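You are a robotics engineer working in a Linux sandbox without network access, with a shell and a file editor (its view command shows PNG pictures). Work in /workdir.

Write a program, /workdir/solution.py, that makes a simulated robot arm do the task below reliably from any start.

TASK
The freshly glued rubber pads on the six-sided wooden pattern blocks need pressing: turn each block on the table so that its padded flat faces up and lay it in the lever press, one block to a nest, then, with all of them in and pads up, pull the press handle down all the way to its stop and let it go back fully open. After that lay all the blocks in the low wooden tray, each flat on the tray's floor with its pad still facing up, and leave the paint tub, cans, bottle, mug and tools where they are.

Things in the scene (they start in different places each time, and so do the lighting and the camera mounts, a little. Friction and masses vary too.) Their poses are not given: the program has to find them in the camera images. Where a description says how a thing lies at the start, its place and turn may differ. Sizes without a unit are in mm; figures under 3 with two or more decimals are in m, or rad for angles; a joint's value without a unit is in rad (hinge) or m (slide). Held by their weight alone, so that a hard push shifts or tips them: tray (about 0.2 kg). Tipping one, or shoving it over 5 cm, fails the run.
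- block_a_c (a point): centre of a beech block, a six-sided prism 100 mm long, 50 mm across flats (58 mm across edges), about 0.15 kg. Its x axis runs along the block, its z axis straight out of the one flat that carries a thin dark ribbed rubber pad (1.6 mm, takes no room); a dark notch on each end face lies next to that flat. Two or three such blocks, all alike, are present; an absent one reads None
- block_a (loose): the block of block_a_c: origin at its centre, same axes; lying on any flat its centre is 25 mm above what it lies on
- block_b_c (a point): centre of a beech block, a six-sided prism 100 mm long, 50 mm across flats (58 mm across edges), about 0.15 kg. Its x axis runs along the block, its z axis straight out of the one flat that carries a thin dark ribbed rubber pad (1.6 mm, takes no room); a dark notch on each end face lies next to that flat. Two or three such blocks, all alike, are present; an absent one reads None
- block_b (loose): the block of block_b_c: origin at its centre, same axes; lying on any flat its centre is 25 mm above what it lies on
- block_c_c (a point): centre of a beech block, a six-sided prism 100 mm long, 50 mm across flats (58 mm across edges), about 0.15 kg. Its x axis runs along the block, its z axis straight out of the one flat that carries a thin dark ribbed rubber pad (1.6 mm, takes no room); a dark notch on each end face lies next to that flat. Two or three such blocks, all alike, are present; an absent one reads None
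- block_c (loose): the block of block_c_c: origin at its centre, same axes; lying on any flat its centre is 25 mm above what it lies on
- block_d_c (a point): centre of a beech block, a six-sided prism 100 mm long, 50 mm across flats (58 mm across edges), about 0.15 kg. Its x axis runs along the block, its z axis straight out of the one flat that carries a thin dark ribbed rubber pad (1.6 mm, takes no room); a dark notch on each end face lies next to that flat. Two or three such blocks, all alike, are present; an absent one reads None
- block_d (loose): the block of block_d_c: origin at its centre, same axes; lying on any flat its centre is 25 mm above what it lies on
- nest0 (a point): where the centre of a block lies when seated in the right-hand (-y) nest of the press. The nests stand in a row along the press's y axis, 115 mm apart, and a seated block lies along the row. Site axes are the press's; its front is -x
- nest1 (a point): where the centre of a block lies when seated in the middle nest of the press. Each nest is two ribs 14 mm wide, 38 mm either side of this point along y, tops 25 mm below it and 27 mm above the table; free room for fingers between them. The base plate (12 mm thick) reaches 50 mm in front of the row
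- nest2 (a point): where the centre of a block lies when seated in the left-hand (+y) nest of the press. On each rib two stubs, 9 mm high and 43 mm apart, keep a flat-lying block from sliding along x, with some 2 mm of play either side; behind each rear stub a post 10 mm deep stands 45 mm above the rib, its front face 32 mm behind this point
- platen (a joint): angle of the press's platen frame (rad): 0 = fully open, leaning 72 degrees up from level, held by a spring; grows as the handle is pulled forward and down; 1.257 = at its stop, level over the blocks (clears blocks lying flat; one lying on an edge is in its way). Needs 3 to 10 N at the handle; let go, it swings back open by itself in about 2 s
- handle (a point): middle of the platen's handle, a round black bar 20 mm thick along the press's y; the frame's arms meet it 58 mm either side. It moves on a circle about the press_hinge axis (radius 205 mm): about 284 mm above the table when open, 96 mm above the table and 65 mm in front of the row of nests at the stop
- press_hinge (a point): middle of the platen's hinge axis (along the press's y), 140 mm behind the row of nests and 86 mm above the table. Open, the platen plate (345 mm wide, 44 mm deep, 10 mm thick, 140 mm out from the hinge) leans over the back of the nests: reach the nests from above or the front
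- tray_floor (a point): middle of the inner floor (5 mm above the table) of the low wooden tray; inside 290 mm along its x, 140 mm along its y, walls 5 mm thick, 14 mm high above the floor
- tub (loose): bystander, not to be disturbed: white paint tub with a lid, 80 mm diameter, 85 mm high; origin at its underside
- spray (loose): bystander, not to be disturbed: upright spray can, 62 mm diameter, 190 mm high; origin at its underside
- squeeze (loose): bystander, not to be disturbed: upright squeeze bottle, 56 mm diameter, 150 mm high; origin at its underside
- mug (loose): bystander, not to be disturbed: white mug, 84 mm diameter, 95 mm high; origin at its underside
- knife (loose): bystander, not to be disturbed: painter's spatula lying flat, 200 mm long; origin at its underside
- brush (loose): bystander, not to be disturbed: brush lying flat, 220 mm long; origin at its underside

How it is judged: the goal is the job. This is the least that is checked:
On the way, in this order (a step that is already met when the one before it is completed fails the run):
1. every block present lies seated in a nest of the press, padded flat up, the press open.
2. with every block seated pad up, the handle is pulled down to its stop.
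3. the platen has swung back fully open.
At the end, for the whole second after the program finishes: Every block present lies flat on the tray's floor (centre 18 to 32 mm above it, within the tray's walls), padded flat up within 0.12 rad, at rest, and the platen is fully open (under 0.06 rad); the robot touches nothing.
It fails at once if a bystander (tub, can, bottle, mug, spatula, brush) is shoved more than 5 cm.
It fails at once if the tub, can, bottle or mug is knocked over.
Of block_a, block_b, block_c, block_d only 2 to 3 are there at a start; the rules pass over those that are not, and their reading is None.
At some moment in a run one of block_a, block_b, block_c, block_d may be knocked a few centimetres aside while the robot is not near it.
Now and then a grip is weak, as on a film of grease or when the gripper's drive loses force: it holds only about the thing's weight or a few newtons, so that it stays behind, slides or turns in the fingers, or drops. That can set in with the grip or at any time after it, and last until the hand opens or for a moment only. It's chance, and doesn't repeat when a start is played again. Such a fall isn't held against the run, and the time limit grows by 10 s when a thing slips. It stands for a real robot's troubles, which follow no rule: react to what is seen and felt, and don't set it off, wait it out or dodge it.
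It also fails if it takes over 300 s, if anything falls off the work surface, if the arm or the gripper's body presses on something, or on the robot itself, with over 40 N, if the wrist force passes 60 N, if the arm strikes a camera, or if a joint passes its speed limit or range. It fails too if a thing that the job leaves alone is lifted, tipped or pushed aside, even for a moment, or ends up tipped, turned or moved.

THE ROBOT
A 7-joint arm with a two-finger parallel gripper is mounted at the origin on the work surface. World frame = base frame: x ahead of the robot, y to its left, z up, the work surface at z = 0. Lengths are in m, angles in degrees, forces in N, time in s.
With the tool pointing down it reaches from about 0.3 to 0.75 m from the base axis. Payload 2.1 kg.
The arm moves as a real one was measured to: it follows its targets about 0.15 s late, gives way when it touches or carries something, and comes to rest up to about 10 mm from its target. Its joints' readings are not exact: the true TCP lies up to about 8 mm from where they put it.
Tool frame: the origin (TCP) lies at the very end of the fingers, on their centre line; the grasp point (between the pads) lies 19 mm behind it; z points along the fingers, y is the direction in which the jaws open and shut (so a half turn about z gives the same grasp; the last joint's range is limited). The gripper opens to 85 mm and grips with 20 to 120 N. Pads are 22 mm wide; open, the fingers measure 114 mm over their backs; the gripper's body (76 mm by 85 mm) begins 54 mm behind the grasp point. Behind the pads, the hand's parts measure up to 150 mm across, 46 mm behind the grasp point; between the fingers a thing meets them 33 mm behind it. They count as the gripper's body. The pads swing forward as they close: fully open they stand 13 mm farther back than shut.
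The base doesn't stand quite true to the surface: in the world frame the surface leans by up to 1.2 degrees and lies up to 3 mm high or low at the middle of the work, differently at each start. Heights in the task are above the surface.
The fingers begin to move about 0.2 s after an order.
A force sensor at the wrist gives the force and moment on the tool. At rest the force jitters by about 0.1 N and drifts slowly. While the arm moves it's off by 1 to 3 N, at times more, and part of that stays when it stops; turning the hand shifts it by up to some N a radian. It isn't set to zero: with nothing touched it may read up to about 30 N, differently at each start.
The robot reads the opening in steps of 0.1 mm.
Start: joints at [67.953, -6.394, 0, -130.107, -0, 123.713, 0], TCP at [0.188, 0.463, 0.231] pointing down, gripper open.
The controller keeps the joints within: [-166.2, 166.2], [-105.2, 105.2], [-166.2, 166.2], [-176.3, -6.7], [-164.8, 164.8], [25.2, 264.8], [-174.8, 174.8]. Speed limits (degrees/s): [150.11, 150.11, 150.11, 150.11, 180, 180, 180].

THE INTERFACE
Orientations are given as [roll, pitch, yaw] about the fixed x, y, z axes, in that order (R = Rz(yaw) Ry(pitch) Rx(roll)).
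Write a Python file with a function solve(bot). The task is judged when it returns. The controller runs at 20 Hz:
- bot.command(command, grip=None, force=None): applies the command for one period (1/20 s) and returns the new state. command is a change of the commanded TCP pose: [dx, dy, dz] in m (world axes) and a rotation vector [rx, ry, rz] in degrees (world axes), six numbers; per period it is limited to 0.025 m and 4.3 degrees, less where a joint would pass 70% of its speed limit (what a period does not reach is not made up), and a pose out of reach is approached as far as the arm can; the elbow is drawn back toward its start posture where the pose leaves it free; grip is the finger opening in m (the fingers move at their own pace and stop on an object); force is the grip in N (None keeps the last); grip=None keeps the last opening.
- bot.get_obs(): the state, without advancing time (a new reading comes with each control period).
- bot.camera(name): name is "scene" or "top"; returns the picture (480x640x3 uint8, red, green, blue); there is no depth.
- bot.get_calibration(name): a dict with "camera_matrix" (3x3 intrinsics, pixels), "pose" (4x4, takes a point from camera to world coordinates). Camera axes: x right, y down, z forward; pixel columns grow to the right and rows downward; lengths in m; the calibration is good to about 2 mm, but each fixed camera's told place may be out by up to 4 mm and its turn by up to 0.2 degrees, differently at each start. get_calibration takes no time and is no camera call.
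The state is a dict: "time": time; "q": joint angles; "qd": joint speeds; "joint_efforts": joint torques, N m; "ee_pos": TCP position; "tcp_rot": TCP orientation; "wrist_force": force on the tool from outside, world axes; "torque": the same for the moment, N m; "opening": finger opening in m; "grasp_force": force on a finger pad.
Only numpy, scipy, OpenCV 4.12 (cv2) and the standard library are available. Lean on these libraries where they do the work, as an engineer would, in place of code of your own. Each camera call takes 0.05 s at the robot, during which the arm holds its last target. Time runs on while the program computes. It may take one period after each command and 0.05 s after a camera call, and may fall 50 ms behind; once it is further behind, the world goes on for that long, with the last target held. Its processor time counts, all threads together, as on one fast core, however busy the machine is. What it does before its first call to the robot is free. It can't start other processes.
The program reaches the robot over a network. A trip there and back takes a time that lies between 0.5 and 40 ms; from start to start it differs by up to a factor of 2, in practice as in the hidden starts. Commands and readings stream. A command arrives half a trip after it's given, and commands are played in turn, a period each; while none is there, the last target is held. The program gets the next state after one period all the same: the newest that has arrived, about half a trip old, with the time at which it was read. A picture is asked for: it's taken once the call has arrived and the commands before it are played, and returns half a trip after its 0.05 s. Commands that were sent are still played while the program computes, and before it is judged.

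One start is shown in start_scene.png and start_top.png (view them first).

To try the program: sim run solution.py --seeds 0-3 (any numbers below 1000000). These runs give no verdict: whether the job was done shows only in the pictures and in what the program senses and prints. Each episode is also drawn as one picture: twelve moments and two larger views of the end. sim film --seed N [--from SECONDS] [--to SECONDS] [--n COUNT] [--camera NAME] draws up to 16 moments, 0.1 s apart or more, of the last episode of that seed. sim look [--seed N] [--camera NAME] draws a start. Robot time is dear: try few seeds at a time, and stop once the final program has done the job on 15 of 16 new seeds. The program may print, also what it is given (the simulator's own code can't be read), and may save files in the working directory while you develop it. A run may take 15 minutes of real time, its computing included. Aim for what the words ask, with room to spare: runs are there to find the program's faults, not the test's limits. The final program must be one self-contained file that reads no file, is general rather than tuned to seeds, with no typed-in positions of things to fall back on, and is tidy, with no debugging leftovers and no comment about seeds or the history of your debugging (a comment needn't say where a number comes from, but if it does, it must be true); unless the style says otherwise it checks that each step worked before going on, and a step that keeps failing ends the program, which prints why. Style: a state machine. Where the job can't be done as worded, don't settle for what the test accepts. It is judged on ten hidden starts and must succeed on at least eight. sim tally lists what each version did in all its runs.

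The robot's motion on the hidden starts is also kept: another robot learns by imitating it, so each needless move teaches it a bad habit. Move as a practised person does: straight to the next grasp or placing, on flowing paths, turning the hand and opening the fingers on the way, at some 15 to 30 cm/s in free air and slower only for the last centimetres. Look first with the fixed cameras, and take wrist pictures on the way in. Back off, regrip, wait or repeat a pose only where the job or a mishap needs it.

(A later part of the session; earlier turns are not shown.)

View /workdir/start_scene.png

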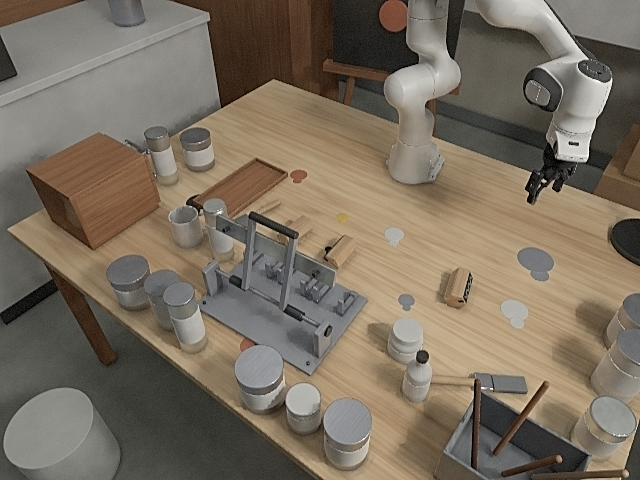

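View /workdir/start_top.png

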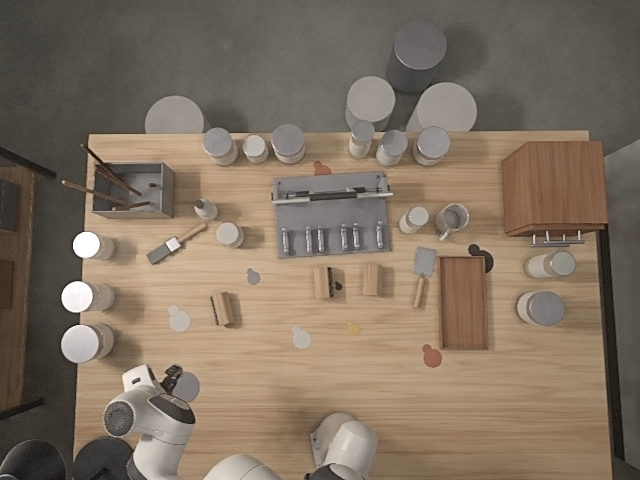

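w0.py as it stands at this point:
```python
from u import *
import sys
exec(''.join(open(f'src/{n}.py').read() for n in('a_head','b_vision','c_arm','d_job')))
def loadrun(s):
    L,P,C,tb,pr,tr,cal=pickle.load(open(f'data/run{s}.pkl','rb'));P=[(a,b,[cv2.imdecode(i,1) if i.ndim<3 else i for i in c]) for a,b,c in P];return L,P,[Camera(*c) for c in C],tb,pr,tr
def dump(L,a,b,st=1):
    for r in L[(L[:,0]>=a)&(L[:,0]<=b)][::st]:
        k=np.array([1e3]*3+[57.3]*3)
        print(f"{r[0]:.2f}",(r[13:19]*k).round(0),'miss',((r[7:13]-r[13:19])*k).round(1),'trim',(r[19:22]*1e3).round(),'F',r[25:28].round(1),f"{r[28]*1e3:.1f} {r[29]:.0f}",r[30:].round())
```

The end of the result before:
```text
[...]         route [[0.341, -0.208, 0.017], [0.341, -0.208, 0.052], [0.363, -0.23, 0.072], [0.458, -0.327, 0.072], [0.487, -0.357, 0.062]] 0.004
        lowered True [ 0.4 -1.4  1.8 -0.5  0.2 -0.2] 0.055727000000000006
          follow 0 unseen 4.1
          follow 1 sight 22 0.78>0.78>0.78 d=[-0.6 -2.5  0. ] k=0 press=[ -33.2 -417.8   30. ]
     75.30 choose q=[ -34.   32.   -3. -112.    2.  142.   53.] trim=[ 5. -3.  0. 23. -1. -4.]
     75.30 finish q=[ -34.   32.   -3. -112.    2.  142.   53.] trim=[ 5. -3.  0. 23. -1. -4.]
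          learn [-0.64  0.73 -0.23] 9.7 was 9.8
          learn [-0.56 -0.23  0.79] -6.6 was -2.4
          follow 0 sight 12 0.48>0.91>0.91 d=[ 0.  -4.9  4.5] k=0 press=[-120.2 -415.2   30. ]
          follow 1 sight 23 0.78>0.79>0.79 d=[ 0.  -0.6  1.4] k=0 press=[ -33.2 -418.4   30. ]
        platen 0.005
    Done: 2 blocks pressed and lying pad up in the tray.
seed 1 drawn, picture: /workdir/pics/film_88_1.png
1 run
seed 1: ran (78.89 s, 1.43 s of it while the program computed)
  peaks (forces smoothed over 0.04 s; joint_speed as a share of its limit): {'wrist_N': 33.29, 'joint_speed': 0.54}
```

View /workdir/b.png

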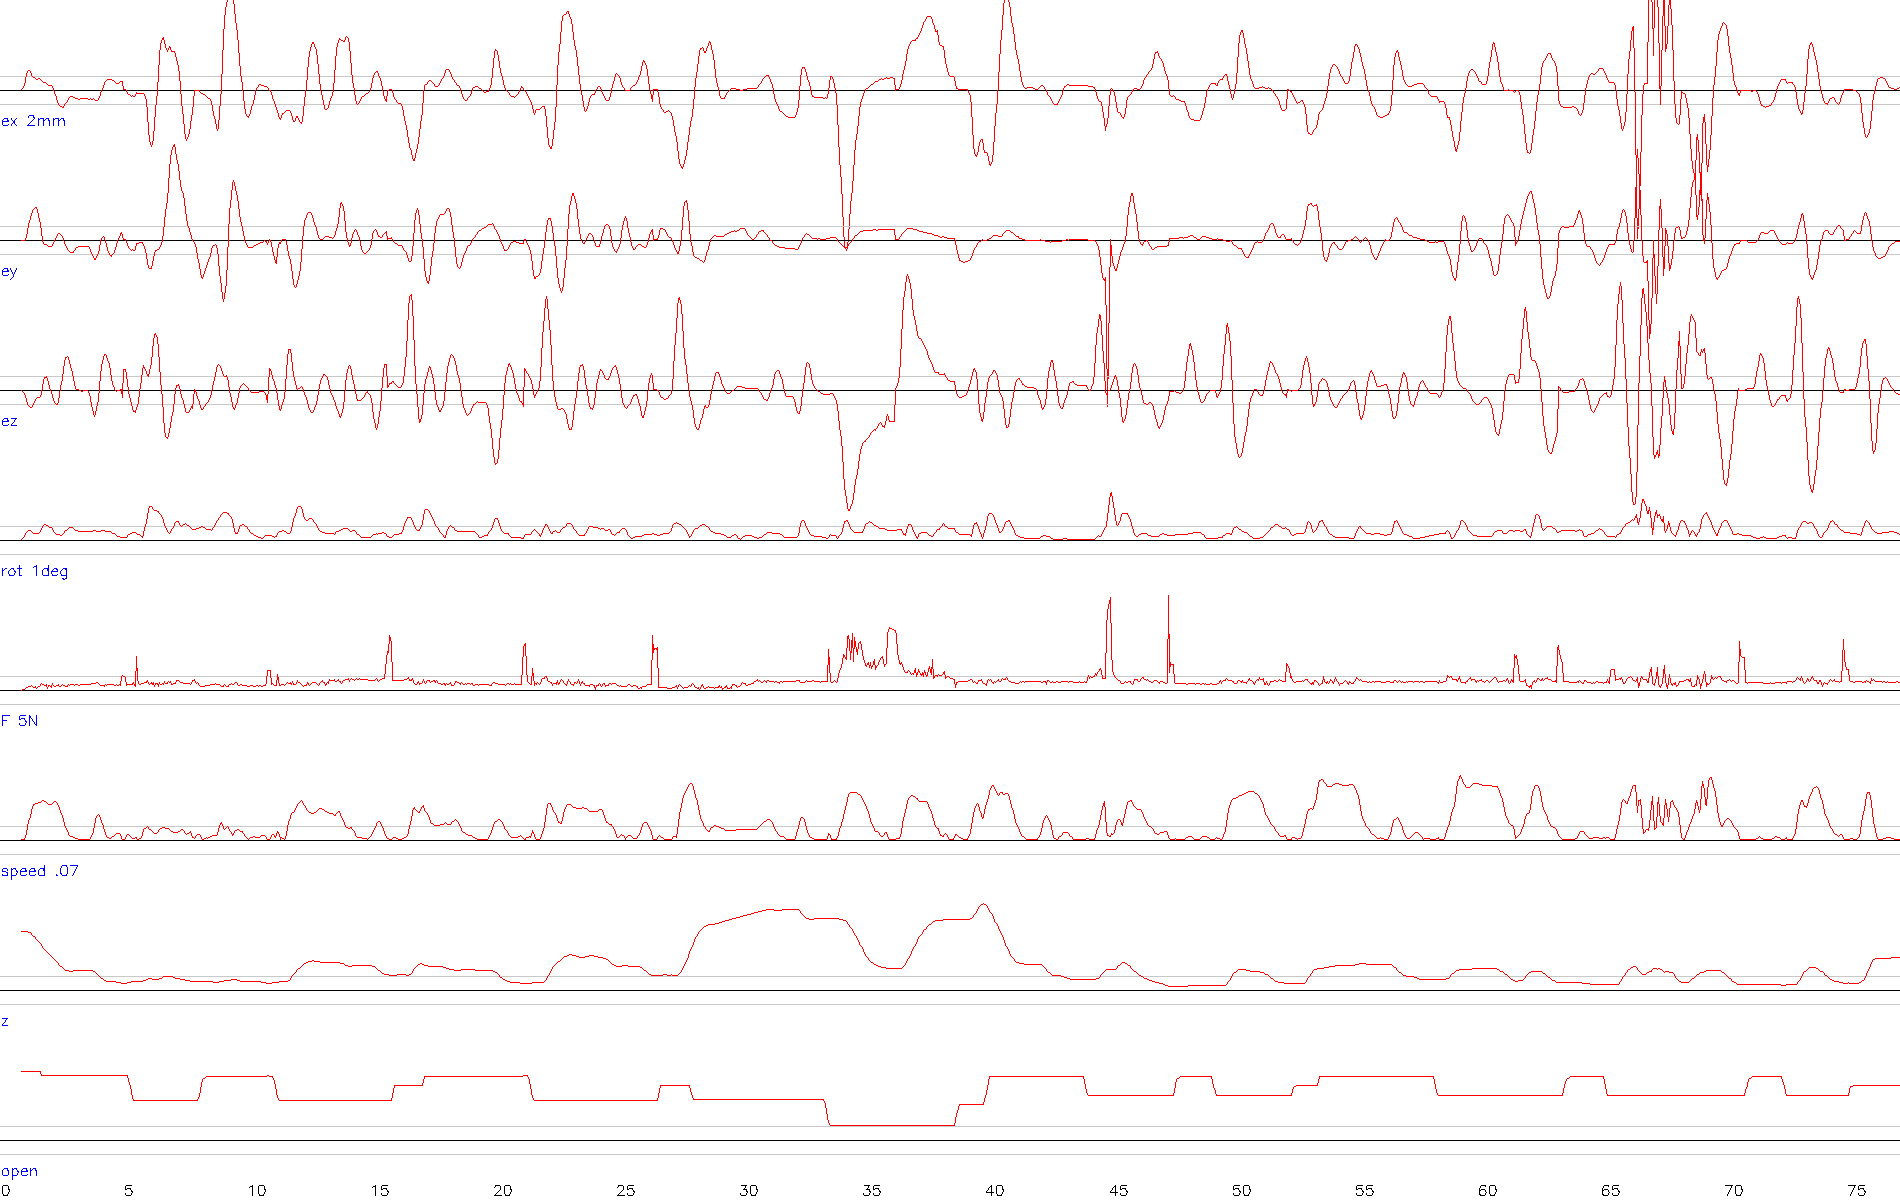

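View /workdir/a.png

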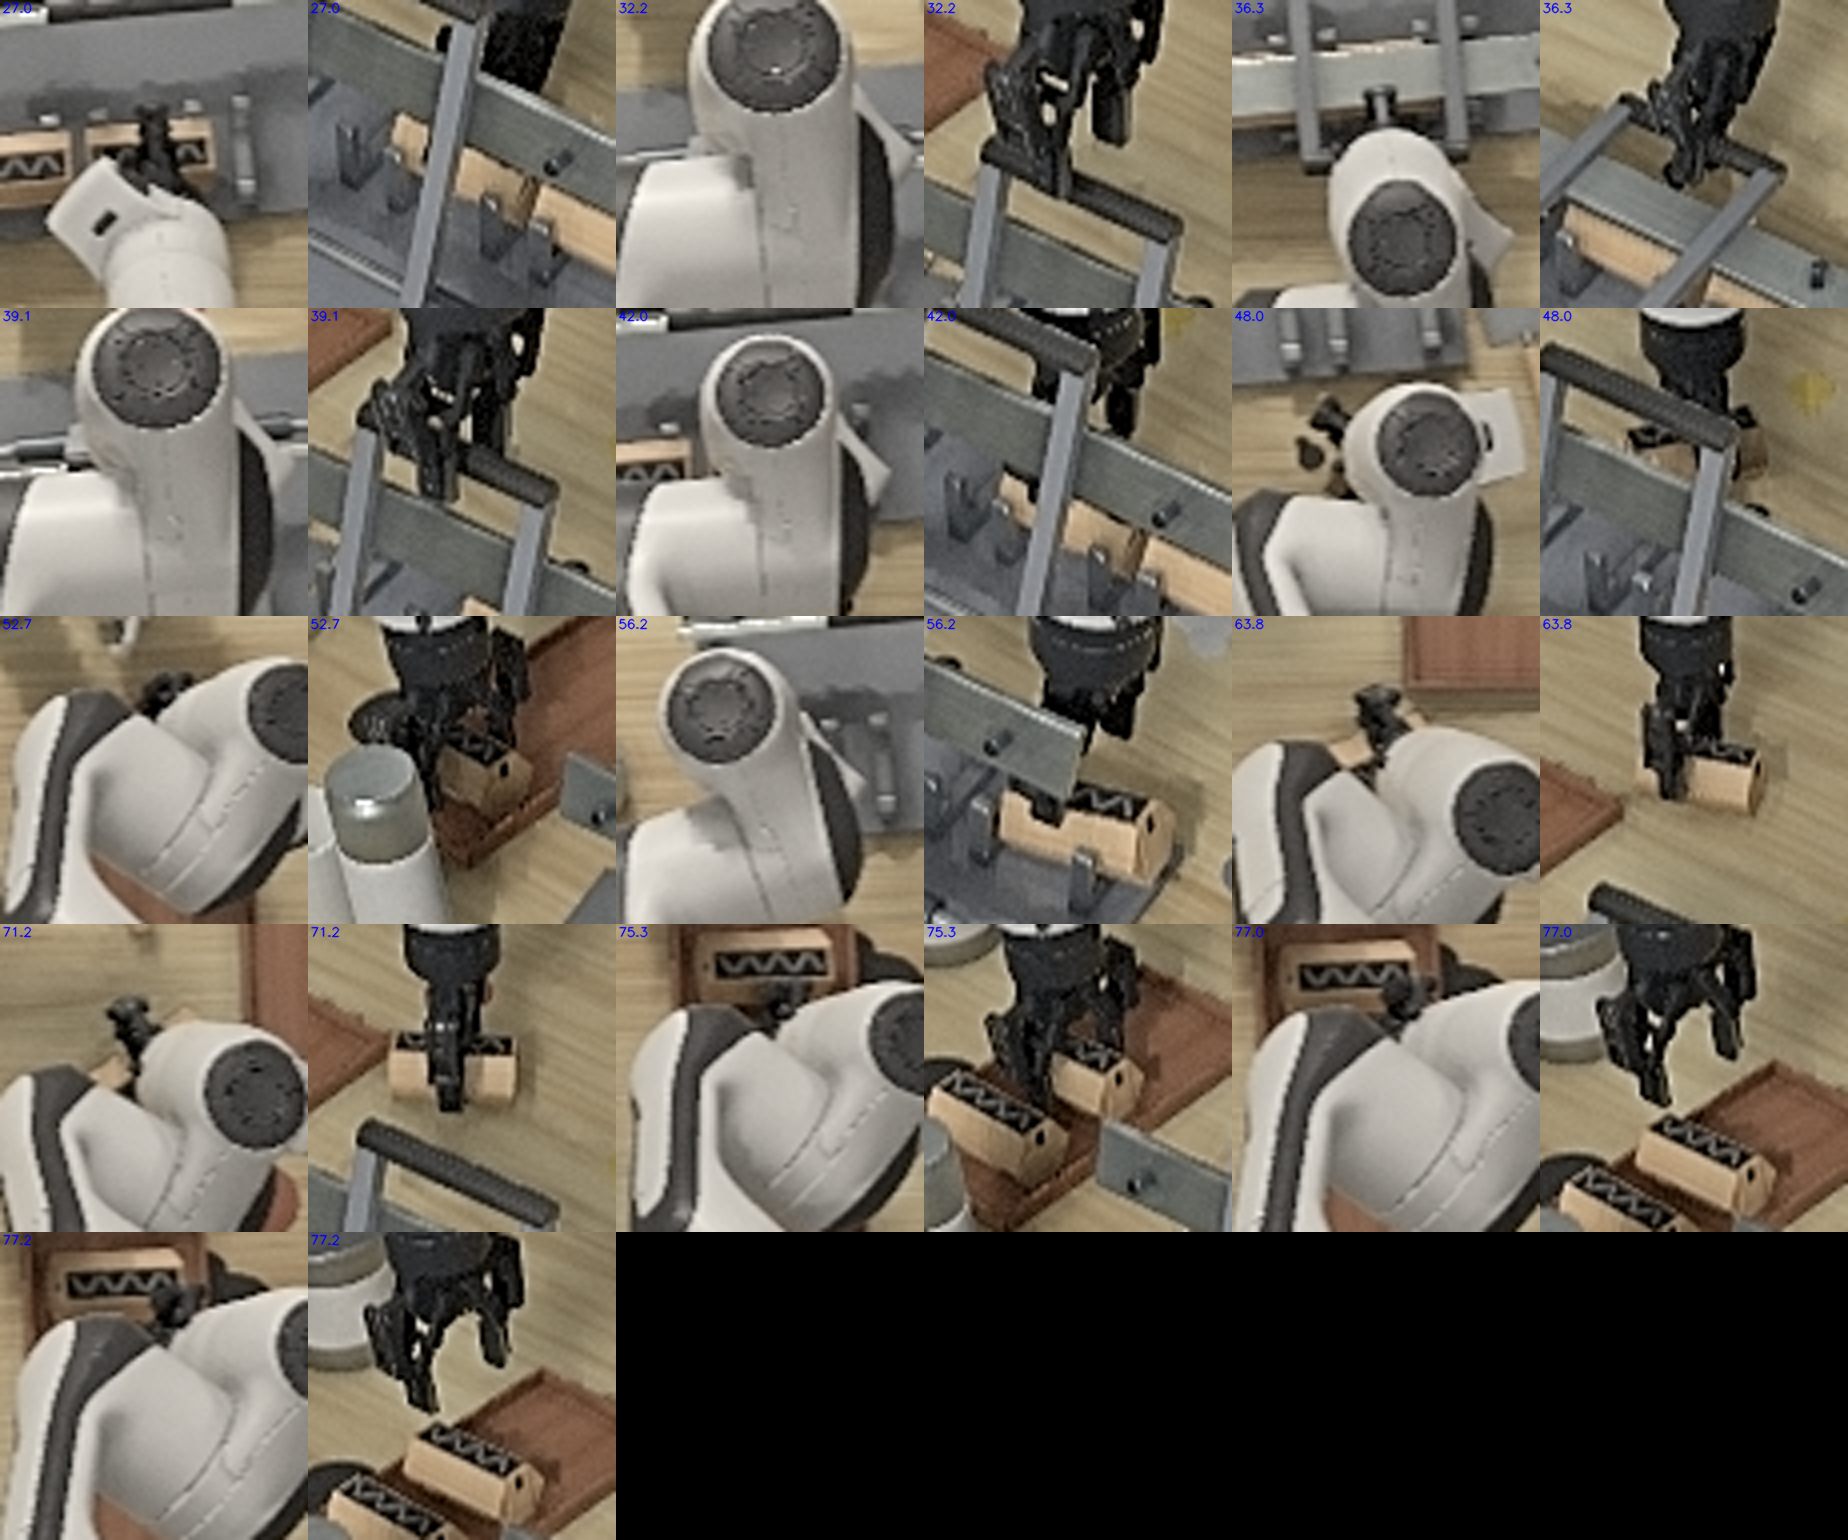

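```bash
cd /workdir; sed -n '/ pull /,/63.76/p' last.log | grep -v -E "learn|follow" | cut -c1-170; cp data/run1.pkl data/runfit2.pkl; python3 -c "
from w0 import *
L=loadrun(1)[0]
def d(a,b,st=1):
  for r in L[(L[:,0]>=a)&(L[:,0]<=b)][::st]:print(f'{r[0]:.2f}',(r[7:10]*1e3).round(),'lead',((r[1:4]-r[7:10])*1e3).round(),'miss',((r[7:10]-r[13:16])*1e3).round(),'trim',(r[19:22]*1e3).round(),r[25:28].round(),r[30:].round(1))
  print()
d(43.8,44.8);d(46.7,47.6);d(72.5,74.7,2)"
```

```text
     33.76 pull q=[  7.  21.  -2. -88.   1. 111.  91.] trim=[-1.  2.  3. 19. 16. 12.]
        platen 1.249
        stop True [-1.4 -1.4 -2.   0.3  0.1  0.4] [-3.  -0.8  6.7 15.4 16.1  9.   9.3  5.1  4.5  5.1  8.   6.1] 0.018354000000000002
     36.31 let_open q=[   7.    9.   -1. -143.    0.  164.   91.] trim=[ -6.   3. -11.  -8.  -0.   6.]
        platen 0.021
     39.12 choose q=[  6.  20.  -1. -89.   0. 111.  92.] trim=[ 8.  5.  1. 12. 10.  7.]
        grip [0.58  0.059 0.042] [  0.   0. -88.] 0.08 pad 0 cost -0.29
     39.12 reach q=[  6.  20.  -1. -89.   0. 111.  92.] trim=[ 8.  5.  1. 12. 10.  7.]
        route [[0.662, 0.068, 0.278], [0.659, 0.067, 0.338], [0.608, 0.062, 0.334], [0.532, 0.054, 0.242], [0.58, 0.059, 0.102]] 0.004
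          seated 0 0.57 press=[ -0.  113.1  52. ] yaw 0.8
     42.04 pick q=[   6.   20.   -0. -117.    0.  136.   93.] trim=[  5.   4.  -0.   9.  15. -20.]
        before close [-0.7 -0.  -0.6 -0.  -0.   0. ]
        closed 0.055727000000000006 52.739440351724625 [-0.5  0.   0.1  0.  -0.   0. ]
     44.24 stow q=[   6.   27.   -0. -118.    0.  144.   93.] trim=[  5.   4.   1.  18.  16. -20.]
        route [[0.58, 0.059, 0.042], [0.58, 0.059, 0.077], [0.579, -0.003, 0.08], [0.575, -0.274, 0.08], [0.574, -0.357, 0.06]] 0.0024
    45.0 s, stow: the hand ran into something
     45.04 recover q=[   2.   22.    0. -118.    4.  140.   86.] trim=[  0.  -2.   8.   8.   9. -17.]
     45.04 turn q=[   2.   22.    0. -118.    4.  140.   86.] trim=[  0.  -2.   8.   8.   9. -17.]
        route [[0.584, 0.032, 0.079], [0.584, 0.032, 0.114], [0.464, -0.058, 0.031]] 0.0029
        lowered True [-1.   0.8 -2.1  0.3 -0.1  0.1] 0.055594000000000005
          seated 0 0.51 press=[ -3.3 125.1  52. ] yaw -1.0
     47.95 choose q=[  -9.   16.    2. -142.   -1.  157.   29.] trim=[  5.  -3.  -1.  -2. -12.  -4.]
        grip [ 0.462 -0.057  0.015] [  0.   0. -36.] 0.08 pad 0 cost -0.84
     47.95 pick q=[  -9.   16.    2. -142.   -1.  157.   29.] trim=[  5.  -3.  -1.  -2. -12.  -4.]
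        before close [ 0.5 -0.4  0.7  0.  -0.1 -0.1]
        closed 0.055594000000000005 53.073978424072266 [-0.7 -0.1  1.1 -0.1  0.1 -0. ]
     49.45 stow q=[  -8.   16.    1. -142.   -1.  157.   29.] trim=[ -5.  -1.   3. -16.   4.  -5.]
        route [[0.462, -0.058, 0.016], [0.462, -0.058, 0.051], [0.479, -0.103, 0.071], [0.551, -0.297, 0.071], [0.574, -0.357, 0.061]] 0.0023
        lowered True [ 2.7 -0.1  1.2 -0.   0.6 -0.5] 0.055594000000000005
          seated 0 0.53 press=[ -2.9 126.5  52. ] yaw -0.6
     52.70 choose q=[-26.  42.  -6. -93.   6. 134.  55.] trim=[ 4. -3.  1. 17. -8.  3.]
        grip [0.569 0.185 0.042] [  0.   0. -87.] 0.08 pad 0 cost 0.54
     52.70 reach q=[-26.  42.  -6. -93.   6. 134.  55.] trim=[ 4. -3.  1. 17. -8.  3.]
        route [[0.578, -0.357, 0.022], [0.577, -0.358, 0.082], [0.569, 0.185, 0.102]] 0.0027
     56.25 pick q=[  12.   23.    6. -114.   -3.  135.  106.] trim=[  1.  -1.   2.  -5. -13.  -2.]
        before close [ 0.3  0.3  0.1  0.1  0.  -0.3]
        closed 0.055594000000000005 52.81498745083809 [ 1.7  0.2  1.1  0.2  0.  -0.4]
     58.45 stow q=[  14.   29.    3. -114.   -2.  142.  106.] trim=[ 5.  3. -1. 11.  9. -7.]
        route [[0.57, 0.185, 0.043], [0.57, 0.185, 0.078], [0.545, 0.104, 0.081], [0.434, -0.248, 0.081], [0.4, -0.357, 0.061]] 0.0032
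        lowered True [ 0.3 -1.8 12.2 -0.3  0.2 -0.5] 0.055594000000000005
    61.5 s, stow: the block did not come to rest at the height it should
     61.50 recover q=[ -30.   22.  -11. -128.    7.  148.   45.] trim=[  4.  -4.  -2.  15.   5. -10.]
     61.50 turn q=[ -30.   22.  -11. -128.    7.  148.   45.] trim=[  4.  -4.  -2.  15.   5. -10.]
        route [[0.4, -0.358, 0.033], [0.4, -0.358, 0.068], [0.382, -0.345, 0.077], [0.304, -0.286, 0.077], [0.28, -0.268, 0.032]] 0.0024
        lowered True [-2.2  3.1 10.1  0.2 -0.5 -0.1] 0.055594000000000005
     63.76 choose q=[ -36.    4.   -7. -158.   -0.  162.   30.] trim=[ 1. -3.  0. -0. -4.  8.]
43.84 [586.  59.  43.] lead [0. 0. 0.] miss [1. 0. 1.] trim [ 4.  4. -0.] [-1. -5. -3.] [   5.9   26.7   -0.2 -117.9    0.5  143.7   92.9]
43.89 [586.  59.  43.] lead [0. 0. 0.] miss [1. 0. 1.] trim [4. 4. 0.] [-1. -5. -3.] [   5.9   26.7   -0.2 -117.9    0.5  143.7   92.9]
43.94 [586.  59.  43.] lead [0. 0. 0.] miss [1. 0. 1.] trim [4. 4. 0.] [-1. -5. -3.] [   5.9   26.7   -0.2 -117.9    0.5  143.7   92.9]
43.99 [586.  59.  43.] lead [0. 0. 0.] miss [1. 0. 1.] trim [4. 4. 0.] [-1. -5. -3.] [   5.9   26.7   -0.2 -117.9    0.5  143.7   92.9]
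44.04 [586.  59.  43.] lead [0. 0. 0.] miss [1. 0. 1.] trim [4. 4. 0.] [-1. -5. -3.] [   5.9   26.7   -0.2 -117.9    0.5  143.7   92.9]
44.09 [586.  59.  43.] lead [0. 0. 0.] miss [1. 0. 1.] trim [4. 4. 0.] [-1. -5. -3.] [   5.9   26.7   -0.2 -117.9    0.5  143.7   92.9]
44.14 [586.  59.  43.] lead [0. 0. 0.] miss [1. 0. 1.] trim [5. 4. 0.] [-1. -5. -3.] [   5.9   26.7   -0.2 -117.9    0.5  143.7   92.9]
44.19 [586.  59.  43.] lead [0. 0. 0.] miss [ 1. -0.  0.] trim [5. 4. 1.] [-4. -6. -3.] [   5.9   26.7   -0.2 -117.9    0.5  143.7   92.9]
44.24 [586.  59.  43.] lead [0. 0. 0.] miss [ 0. -0. -0.] trim [5. 4. 1.] [-3. -5. -3.] [   5.9   26.7   -0.2 -118.     0.5  143.7   92.9]
44.29 [586.  59.  43.] lead [-1. -0.  3.] miss [ 0. -0. -0.] trim [5. 4. 1.] [-3. -5. -2.] [   5.9   26.7   -0.2 -117.9    0.5  143.7   92.9]
44.34 [586.  59.  43.] lead [-1. -0.  5.] miss [ 0. -0.  0.] trim [5. 4. 1.] [-3. -5. -2.] [   5.9   26.7   -0.2 -117.9    0.5  143.7   92.9]
44.39 [586.  59.  44.] lead [-2. -0.  8.] miss [ 0. -0.  1.] trim [5. 4. 1.] [-3. -5. -2.] [   5.9   26.7   -0.2 -117.9    0.5  143.7   92.9]
44.44 [586.  59.  45.] lead [-3. -1. 11.] miss [ 0. -0.  3.] trim [5. 4. 1.] [-4. -6. -4.] [   5.9   26.7   -0.2 -117.9    0.5  143.7   92.9]
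44.49 [586.  59.  48.] lead [-3. -2. 13.] miss [ 0. -0.  5.] trim [5. 4. 1.] [-4. -5. -5.] [   5.9   26.6   -0.2 -117.9    0.5  143.7   92.9]
44.54 [586.  59.  52.] lead [-4. -3. 15.] miss [-1. -0.  8.] trim [5. 4. 2.] [-3. -5. -5.] [   5.9   26.5   -0.2 -117.9    0.5  143.7   92.9]
44.59 [585.  58.  57.] lead [-4. -6. 14.] miss [-2. -1. 10.] trim [5. 4. 3.] [-4. -5. -7.] [   5.9   26.3   -0.2 -117.9    0.5  143.5   92.9]
44.64 [585.  57.  61.] lead [-4. -9. 12.] miss [-2. -2. 11.] trim [5. 3. 4.] [-4. -4. -7.] [   5.8   25.8   -0.2 -117.9    0.5  143.    92.9]
44.69 [585.  55.  66.] lead [ -4. -13.  10.] miss [-2. -3. 11.] trim [4. 3. 5.] [-5. -4. -8.] [   5.7   25.3   -0.2 -117.8    0.5  142.4   92.9]
44.74 [585.  52.  70.] lead [ -4. -18.   7.] miss [-2. -4.  9.] trim [4. 3. 6.] [-4. -3. -7.] [   5.5   24.6   -0.2 -117.8    0.5  141.7   92.9]
44.79 [585.  47.  74.] lead [ -4. -22.   5.] miss [-3. -5.  7.] trim [4. 2. 6.] [-1. -4. -5.] [   5.1   24.    -0.2 -117.8    0.5  141.1   92.7]

46.74 [474. -55.  35.] lead [-3. -3. -7.] miss [ 3. -1. -2.] trim [-2. -1.  6.] [-1. -7. -5.] [  -8.2   13.3    1.6 -141.4   -0.2  153.7   31.4]
46.79 [472. -56.  33.] lead [-2. -3. -7.] miss [ 3. -1. -2.] trim [-2. -1.  6.] [-1. -7. -5.] [  -8.4   13.3    1.6 -141.8   -0.3  154.1   30.6]
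46.84 [471. -57.  32.] lead [-1. -2. -7.] miss [ 4. -1. -2.] trim [-1. -1.  6.] [-1. -6. -5.] [  -8.5   13.3    1.6 -142.1   -0.4  154.4   29.9]
46.89 [470. -58.  30.] lead [ 0. -1. -7.] miss [ 5. -1. -3.] trim [-1. -1.  5.] [-2. -6. -5.] [  -8.7   13.3    1.6 -142.5   -0.4  154.8   29.3]
46.94 [469. -59.  28.] lead [ 1. -1. -7.] miss [ 5. -1. -4.] trim [-0. -1.  5.] [-2. -6. -5.] [  -8.8   13.4    1.6 -142.7   -0.5  155.1   29. ]
46.99 [469. -59.  26.] lead [ 2. -0. -6.] miss [ 5. -1. -5.] trim [ 1. -2.  4.] [-2. -6. -4.] [  -8.8   13.5    1.6 -142.9   -0.5  155.4   28.9]
47.04 [469. -59.  24.] lead [ 2. -0. -5.] miss [ 5. -1. -5.] trim [ 1. -2.  4.] [-1. -6. -4.] [  -8.8   13.7    1.6 -142.9   -0.6  155.7   28.9]
47.09 [469. -59.  22.] lead [ 3. -0. -4.] miss [ 5. -1. -5.] trim [ 2. -2.  3.] [-1. -6. -5.] [  -8.8   13.9    1.6 -142.9   -0.6  156.1   28.9]
47.14 [469. -59.  21.] lead [ 2. -0. -4.] miss [ 4. -1. -5.] trim [ 3. -2.  2.] [-1. -6. -5.] [  -8.8   14.2    1.6 -142.9   -0.6  156.5   28.9]
47.19 [469. -59.  19.] lead [ 2. -0. -4.] miss [ 4. -1. -5.] trim [ 4. -2.  1.] [-1. -6. -5.] [  -8.8   14.5    1.6 -142.8   -0.6  156.7   28.9]
47.24 [469. -59.  18.] lead [ 2. -0. -4.] miss [ 4. -1. -4.] trim [ 4. -2.  1.] [-1. -6. -4.] [  -8.8   14.9    1.6 -142.7   -0.6  157.    28.9]
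47.29 [469. -59.  17.] lead [ 2. -0. -4.] miss [ 3. -1. -3.] trim [ 5. -2. -0.] [-1. -6. -4.] [  -8.8   15.2    1.6 -142.5   -0.6  157.1   28.9]
47.34 [469. -59.  16.] lead [ 2. -0. -4.] miss [ 3. -1. -3.] trim [ 5. -3. -1.] [-1. -6. -4.] [  -8.8   15.6    1.6 -142.3   -0.6  157.3   28.9]
47.39 [469. -59.  14.] lead [ 2. -0. -4.] miss [ 2. -1. -2.] trim [ 6. -3. -1.] [-1. -7. -5.] [  -8.8   16.1    1.6 -142.1   -0.6  157.4   28.9]
47.44 [469. -59.  13.] lead [ 2. -0. -4.] miss [ 1. -1. -2.] trim [ 6. -3. -1.] [-15.  -3.  26.] [  -8.8   16.4    1.6 -141.9   -0.6  157.5   28.9]
47.49 [468. -58.  15.] lead [0. 0. 0.] miss [-1.  0. -0.] trim [ 6. -3. -1.] [-3. -6.  1.] [  -8.8   16.4    1.5 -141.8   -0.6  157.5   28.9]
47.54 [468. -58.  15.] lead [0. 0. 0.] miss [-1.  0. -0.] trim [ 6. -3. -1.] [-6. -5.  4.] [  -8.8   16.4    1.5 -141.8   -0.6  157.5   28.9]
47.59 [468. -58.  15.] lead [0. 0. 0.] miss [-1.  0. -0.] trim [ 6. -3. -1.] [-5. -5.  4.] [  -8.8   16.4    1.5 -141.8   -0.6  157.5   28.9]

72.50 [ 349. -214.   19.] lead [0. 0. 0.] miss [ 1. -1. -1.] trim [ 3. -2. -0.] [-1. -6. -3.] [ -33.3    8.4    1.6 -153.4   -2.1  160.7   30.1]
72.60 [ 349. -214.   19.] lead [0. 0. 0.] miss [ 1. -0. -2.] trim [ 3. -2. -1.] [-1. -6. -4.] [ -33.2    8.3    1.6 -153.5   -2.1  160.8   30.1]
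72.70 [ 349. -214.   20.] lead [-2.  1.  5.] miss [ 1. -0. -1.] trim [ 4. -2. -1.] [-1. -6. -1.] [ -33.2    8.3    1.5 -153.5   -2.1  160.8   30.1]
72.80 [ 349. -214.   22.] lead [-3.  2. 11.] miss [ 1. -0.  1.] trim [ 4. -3. -1.] [-1. -6. -2.] [ -33.2    8.3    1.5 -153.5   -2.1  160.8   30.2]
72.90 [ 349. -214.   29.] lead [-2.  1. 17.] miss [ 0. -0.  7.] trim [ 4. -3. -1.] [-1. -6. -5.] [ -33.2    8.2    1.5 -153.5   -2.1  160.8   30.1]
73.00 [ 350. -215.   41.] lead [ 2. -4. 18.] miss [-2.  1. 13.] trim [ 4. -3.  1.] [-2. -5. -6.] [ -33.2    7.3    1.5 -153.4   -2.1  160.3   30.1]
73.10 [ 352. -218.   53.] lead [ 8. -9. 14.] miss [-3.  3. 12.] trim [ 4. -2.  3.] [-2. -6. -4.] [ -33.2    5.5    1.4 -152.7   -2.1  158.2   30.4]
73.20 [ 358. -225.   63.] lead [ 13. -14.   7.] miss [-3.  4.  5.] trim [ 3. -1.  5.] [-1. -5. -5.] [ -33.2    3.6    1.1 -151.3   -2.1  155.2   31.5]
73.30 [ 368. -235.   70.] lead [ 18. -19.   3.] miss [-1.  2. -3.] trim [ 2. -0.  6.] [-0. -5. -3.] [ -33.2    2.7    0.8 -149.3   -1.9  152.3   33. ]
73.40 [ 381. -248.   73.] lead [ 22. -22.   2.] miss [ 3. -2. -9.] trim [2. 0. 4.] [-2. -5. -3.] [ -33.2    3.     0.3 -146.8   -1.5  150.    34.9]
73.50 [ 397. -264.   75.] lead [ 24. -23.   1.] miss [  6.  -5. -13.] trim [ 3. -0.  3.] [-1. -5. -4.] [ -33.2    4.5   -0.2 -143.4   -1.1  148.2   37.2]
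73.60 [ 413. -281.   76.] lead [ 24. -22.   1.] miss [  7.  -6. -15.] trim [ 5. -2.  1.] [-3. -4. -3.] [ -33.2    7.4   -0.7 -139.    -0.6  146.7   39.8]
73.70 [ 430. -299.   76.] lead [ 24. -22.   0.] miss [  5.  -5. -13.] trim [ 7. -4. -1.] [-2. -5. -4.] [ -33.2   11.2   -1.3 -133.8   -0.1  145.    42.5]
73.80 [ 447. -316.   75.] lead [ 22. -20.  -1.] miss [ 3. -3. -9.] trim [ 8. -5. -3.] [-1. -6. -4.] [ -33.2   15.4   -1.8 -128.2    0.4  143.2   45.1]
73.90 [ 462. -332.   74.] lead [ 18. -16.  -3.] miss [ 1. -1. -5.] trim [ 9. -6. -5.] [-2. -5. -4.] [ -33.2   19.5   -2.3 -122.7    0.8  141.5   47.7]
74.00 [ 475. -345.   71.] lead [ 12. -10.  -6.] miss [-1.  0. -1.] trim [ 9. -6. -6.] [ 0. -6. -3.] [ -33.2   23.2   -2.7 -117.9    1.2  140.    49.9]
74.10 [ 484. -354.   67.] lead [  7.  -5. -10.] miss [-2.  1.  3.] trim [ 9. -6. -6.] [-1. -6. -5.] [ -33.2   26.2   -2.9 -114.3    1.4  139.2   51.6]
74.20 [ 490. -360.   60.] lead [  5.  -4. -11.] miss [-2.  1.  5.] trim [ 8. -5. -5.] [-0. -6. -4.] [ -33.3   28.5   -3.  -112.1    1.5  139.    52.7]
74.30 [ 492. -363.   52.] lead [  4.  -2. -11.] miss [-2.  1.  6.] trim [ 8. -5. -3.] [-1. -5. -5.] [ -33.3   30.    -3.  -111.     1.5  139.    53.3]
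74.40 [ 493. -363.   44.] lead [ 3. -1. -8.] miss [-1.  1.  4.] trim [ 7. -5. -2.] [-1. -5. -4.] [ -33.3   30.9   -3.  -110.6    1.5  139.3   53.4]
74.50 [ 493. -363.   38.] lead [ 2. -1. -6.] miss [-1.  1.  2.] trim [ 7. -5. -0.] [-2. -5. -5.] [ -33.3   31.4   -3.  -110.6    1.5  139.8   53.4]
74.60 [ 493. -363.   34.] lead [ 2. -1. -5.] miss [-2.  2.  1.] trim [ 6. -4.  0.] [-1. -5. -4.] [ -33.3   31.7   -3.  -110.6    1.5  140.4   53.4]
74.70 [ 493. -363.   31.] lead [ 2. -1. -5.] miss [-2.  2. -0.] trim [ 6. -4.  0.] [-1. -5. -4.] [ -33.3   31.8   -3.  -110.8    1.5  141.    53.4]
```

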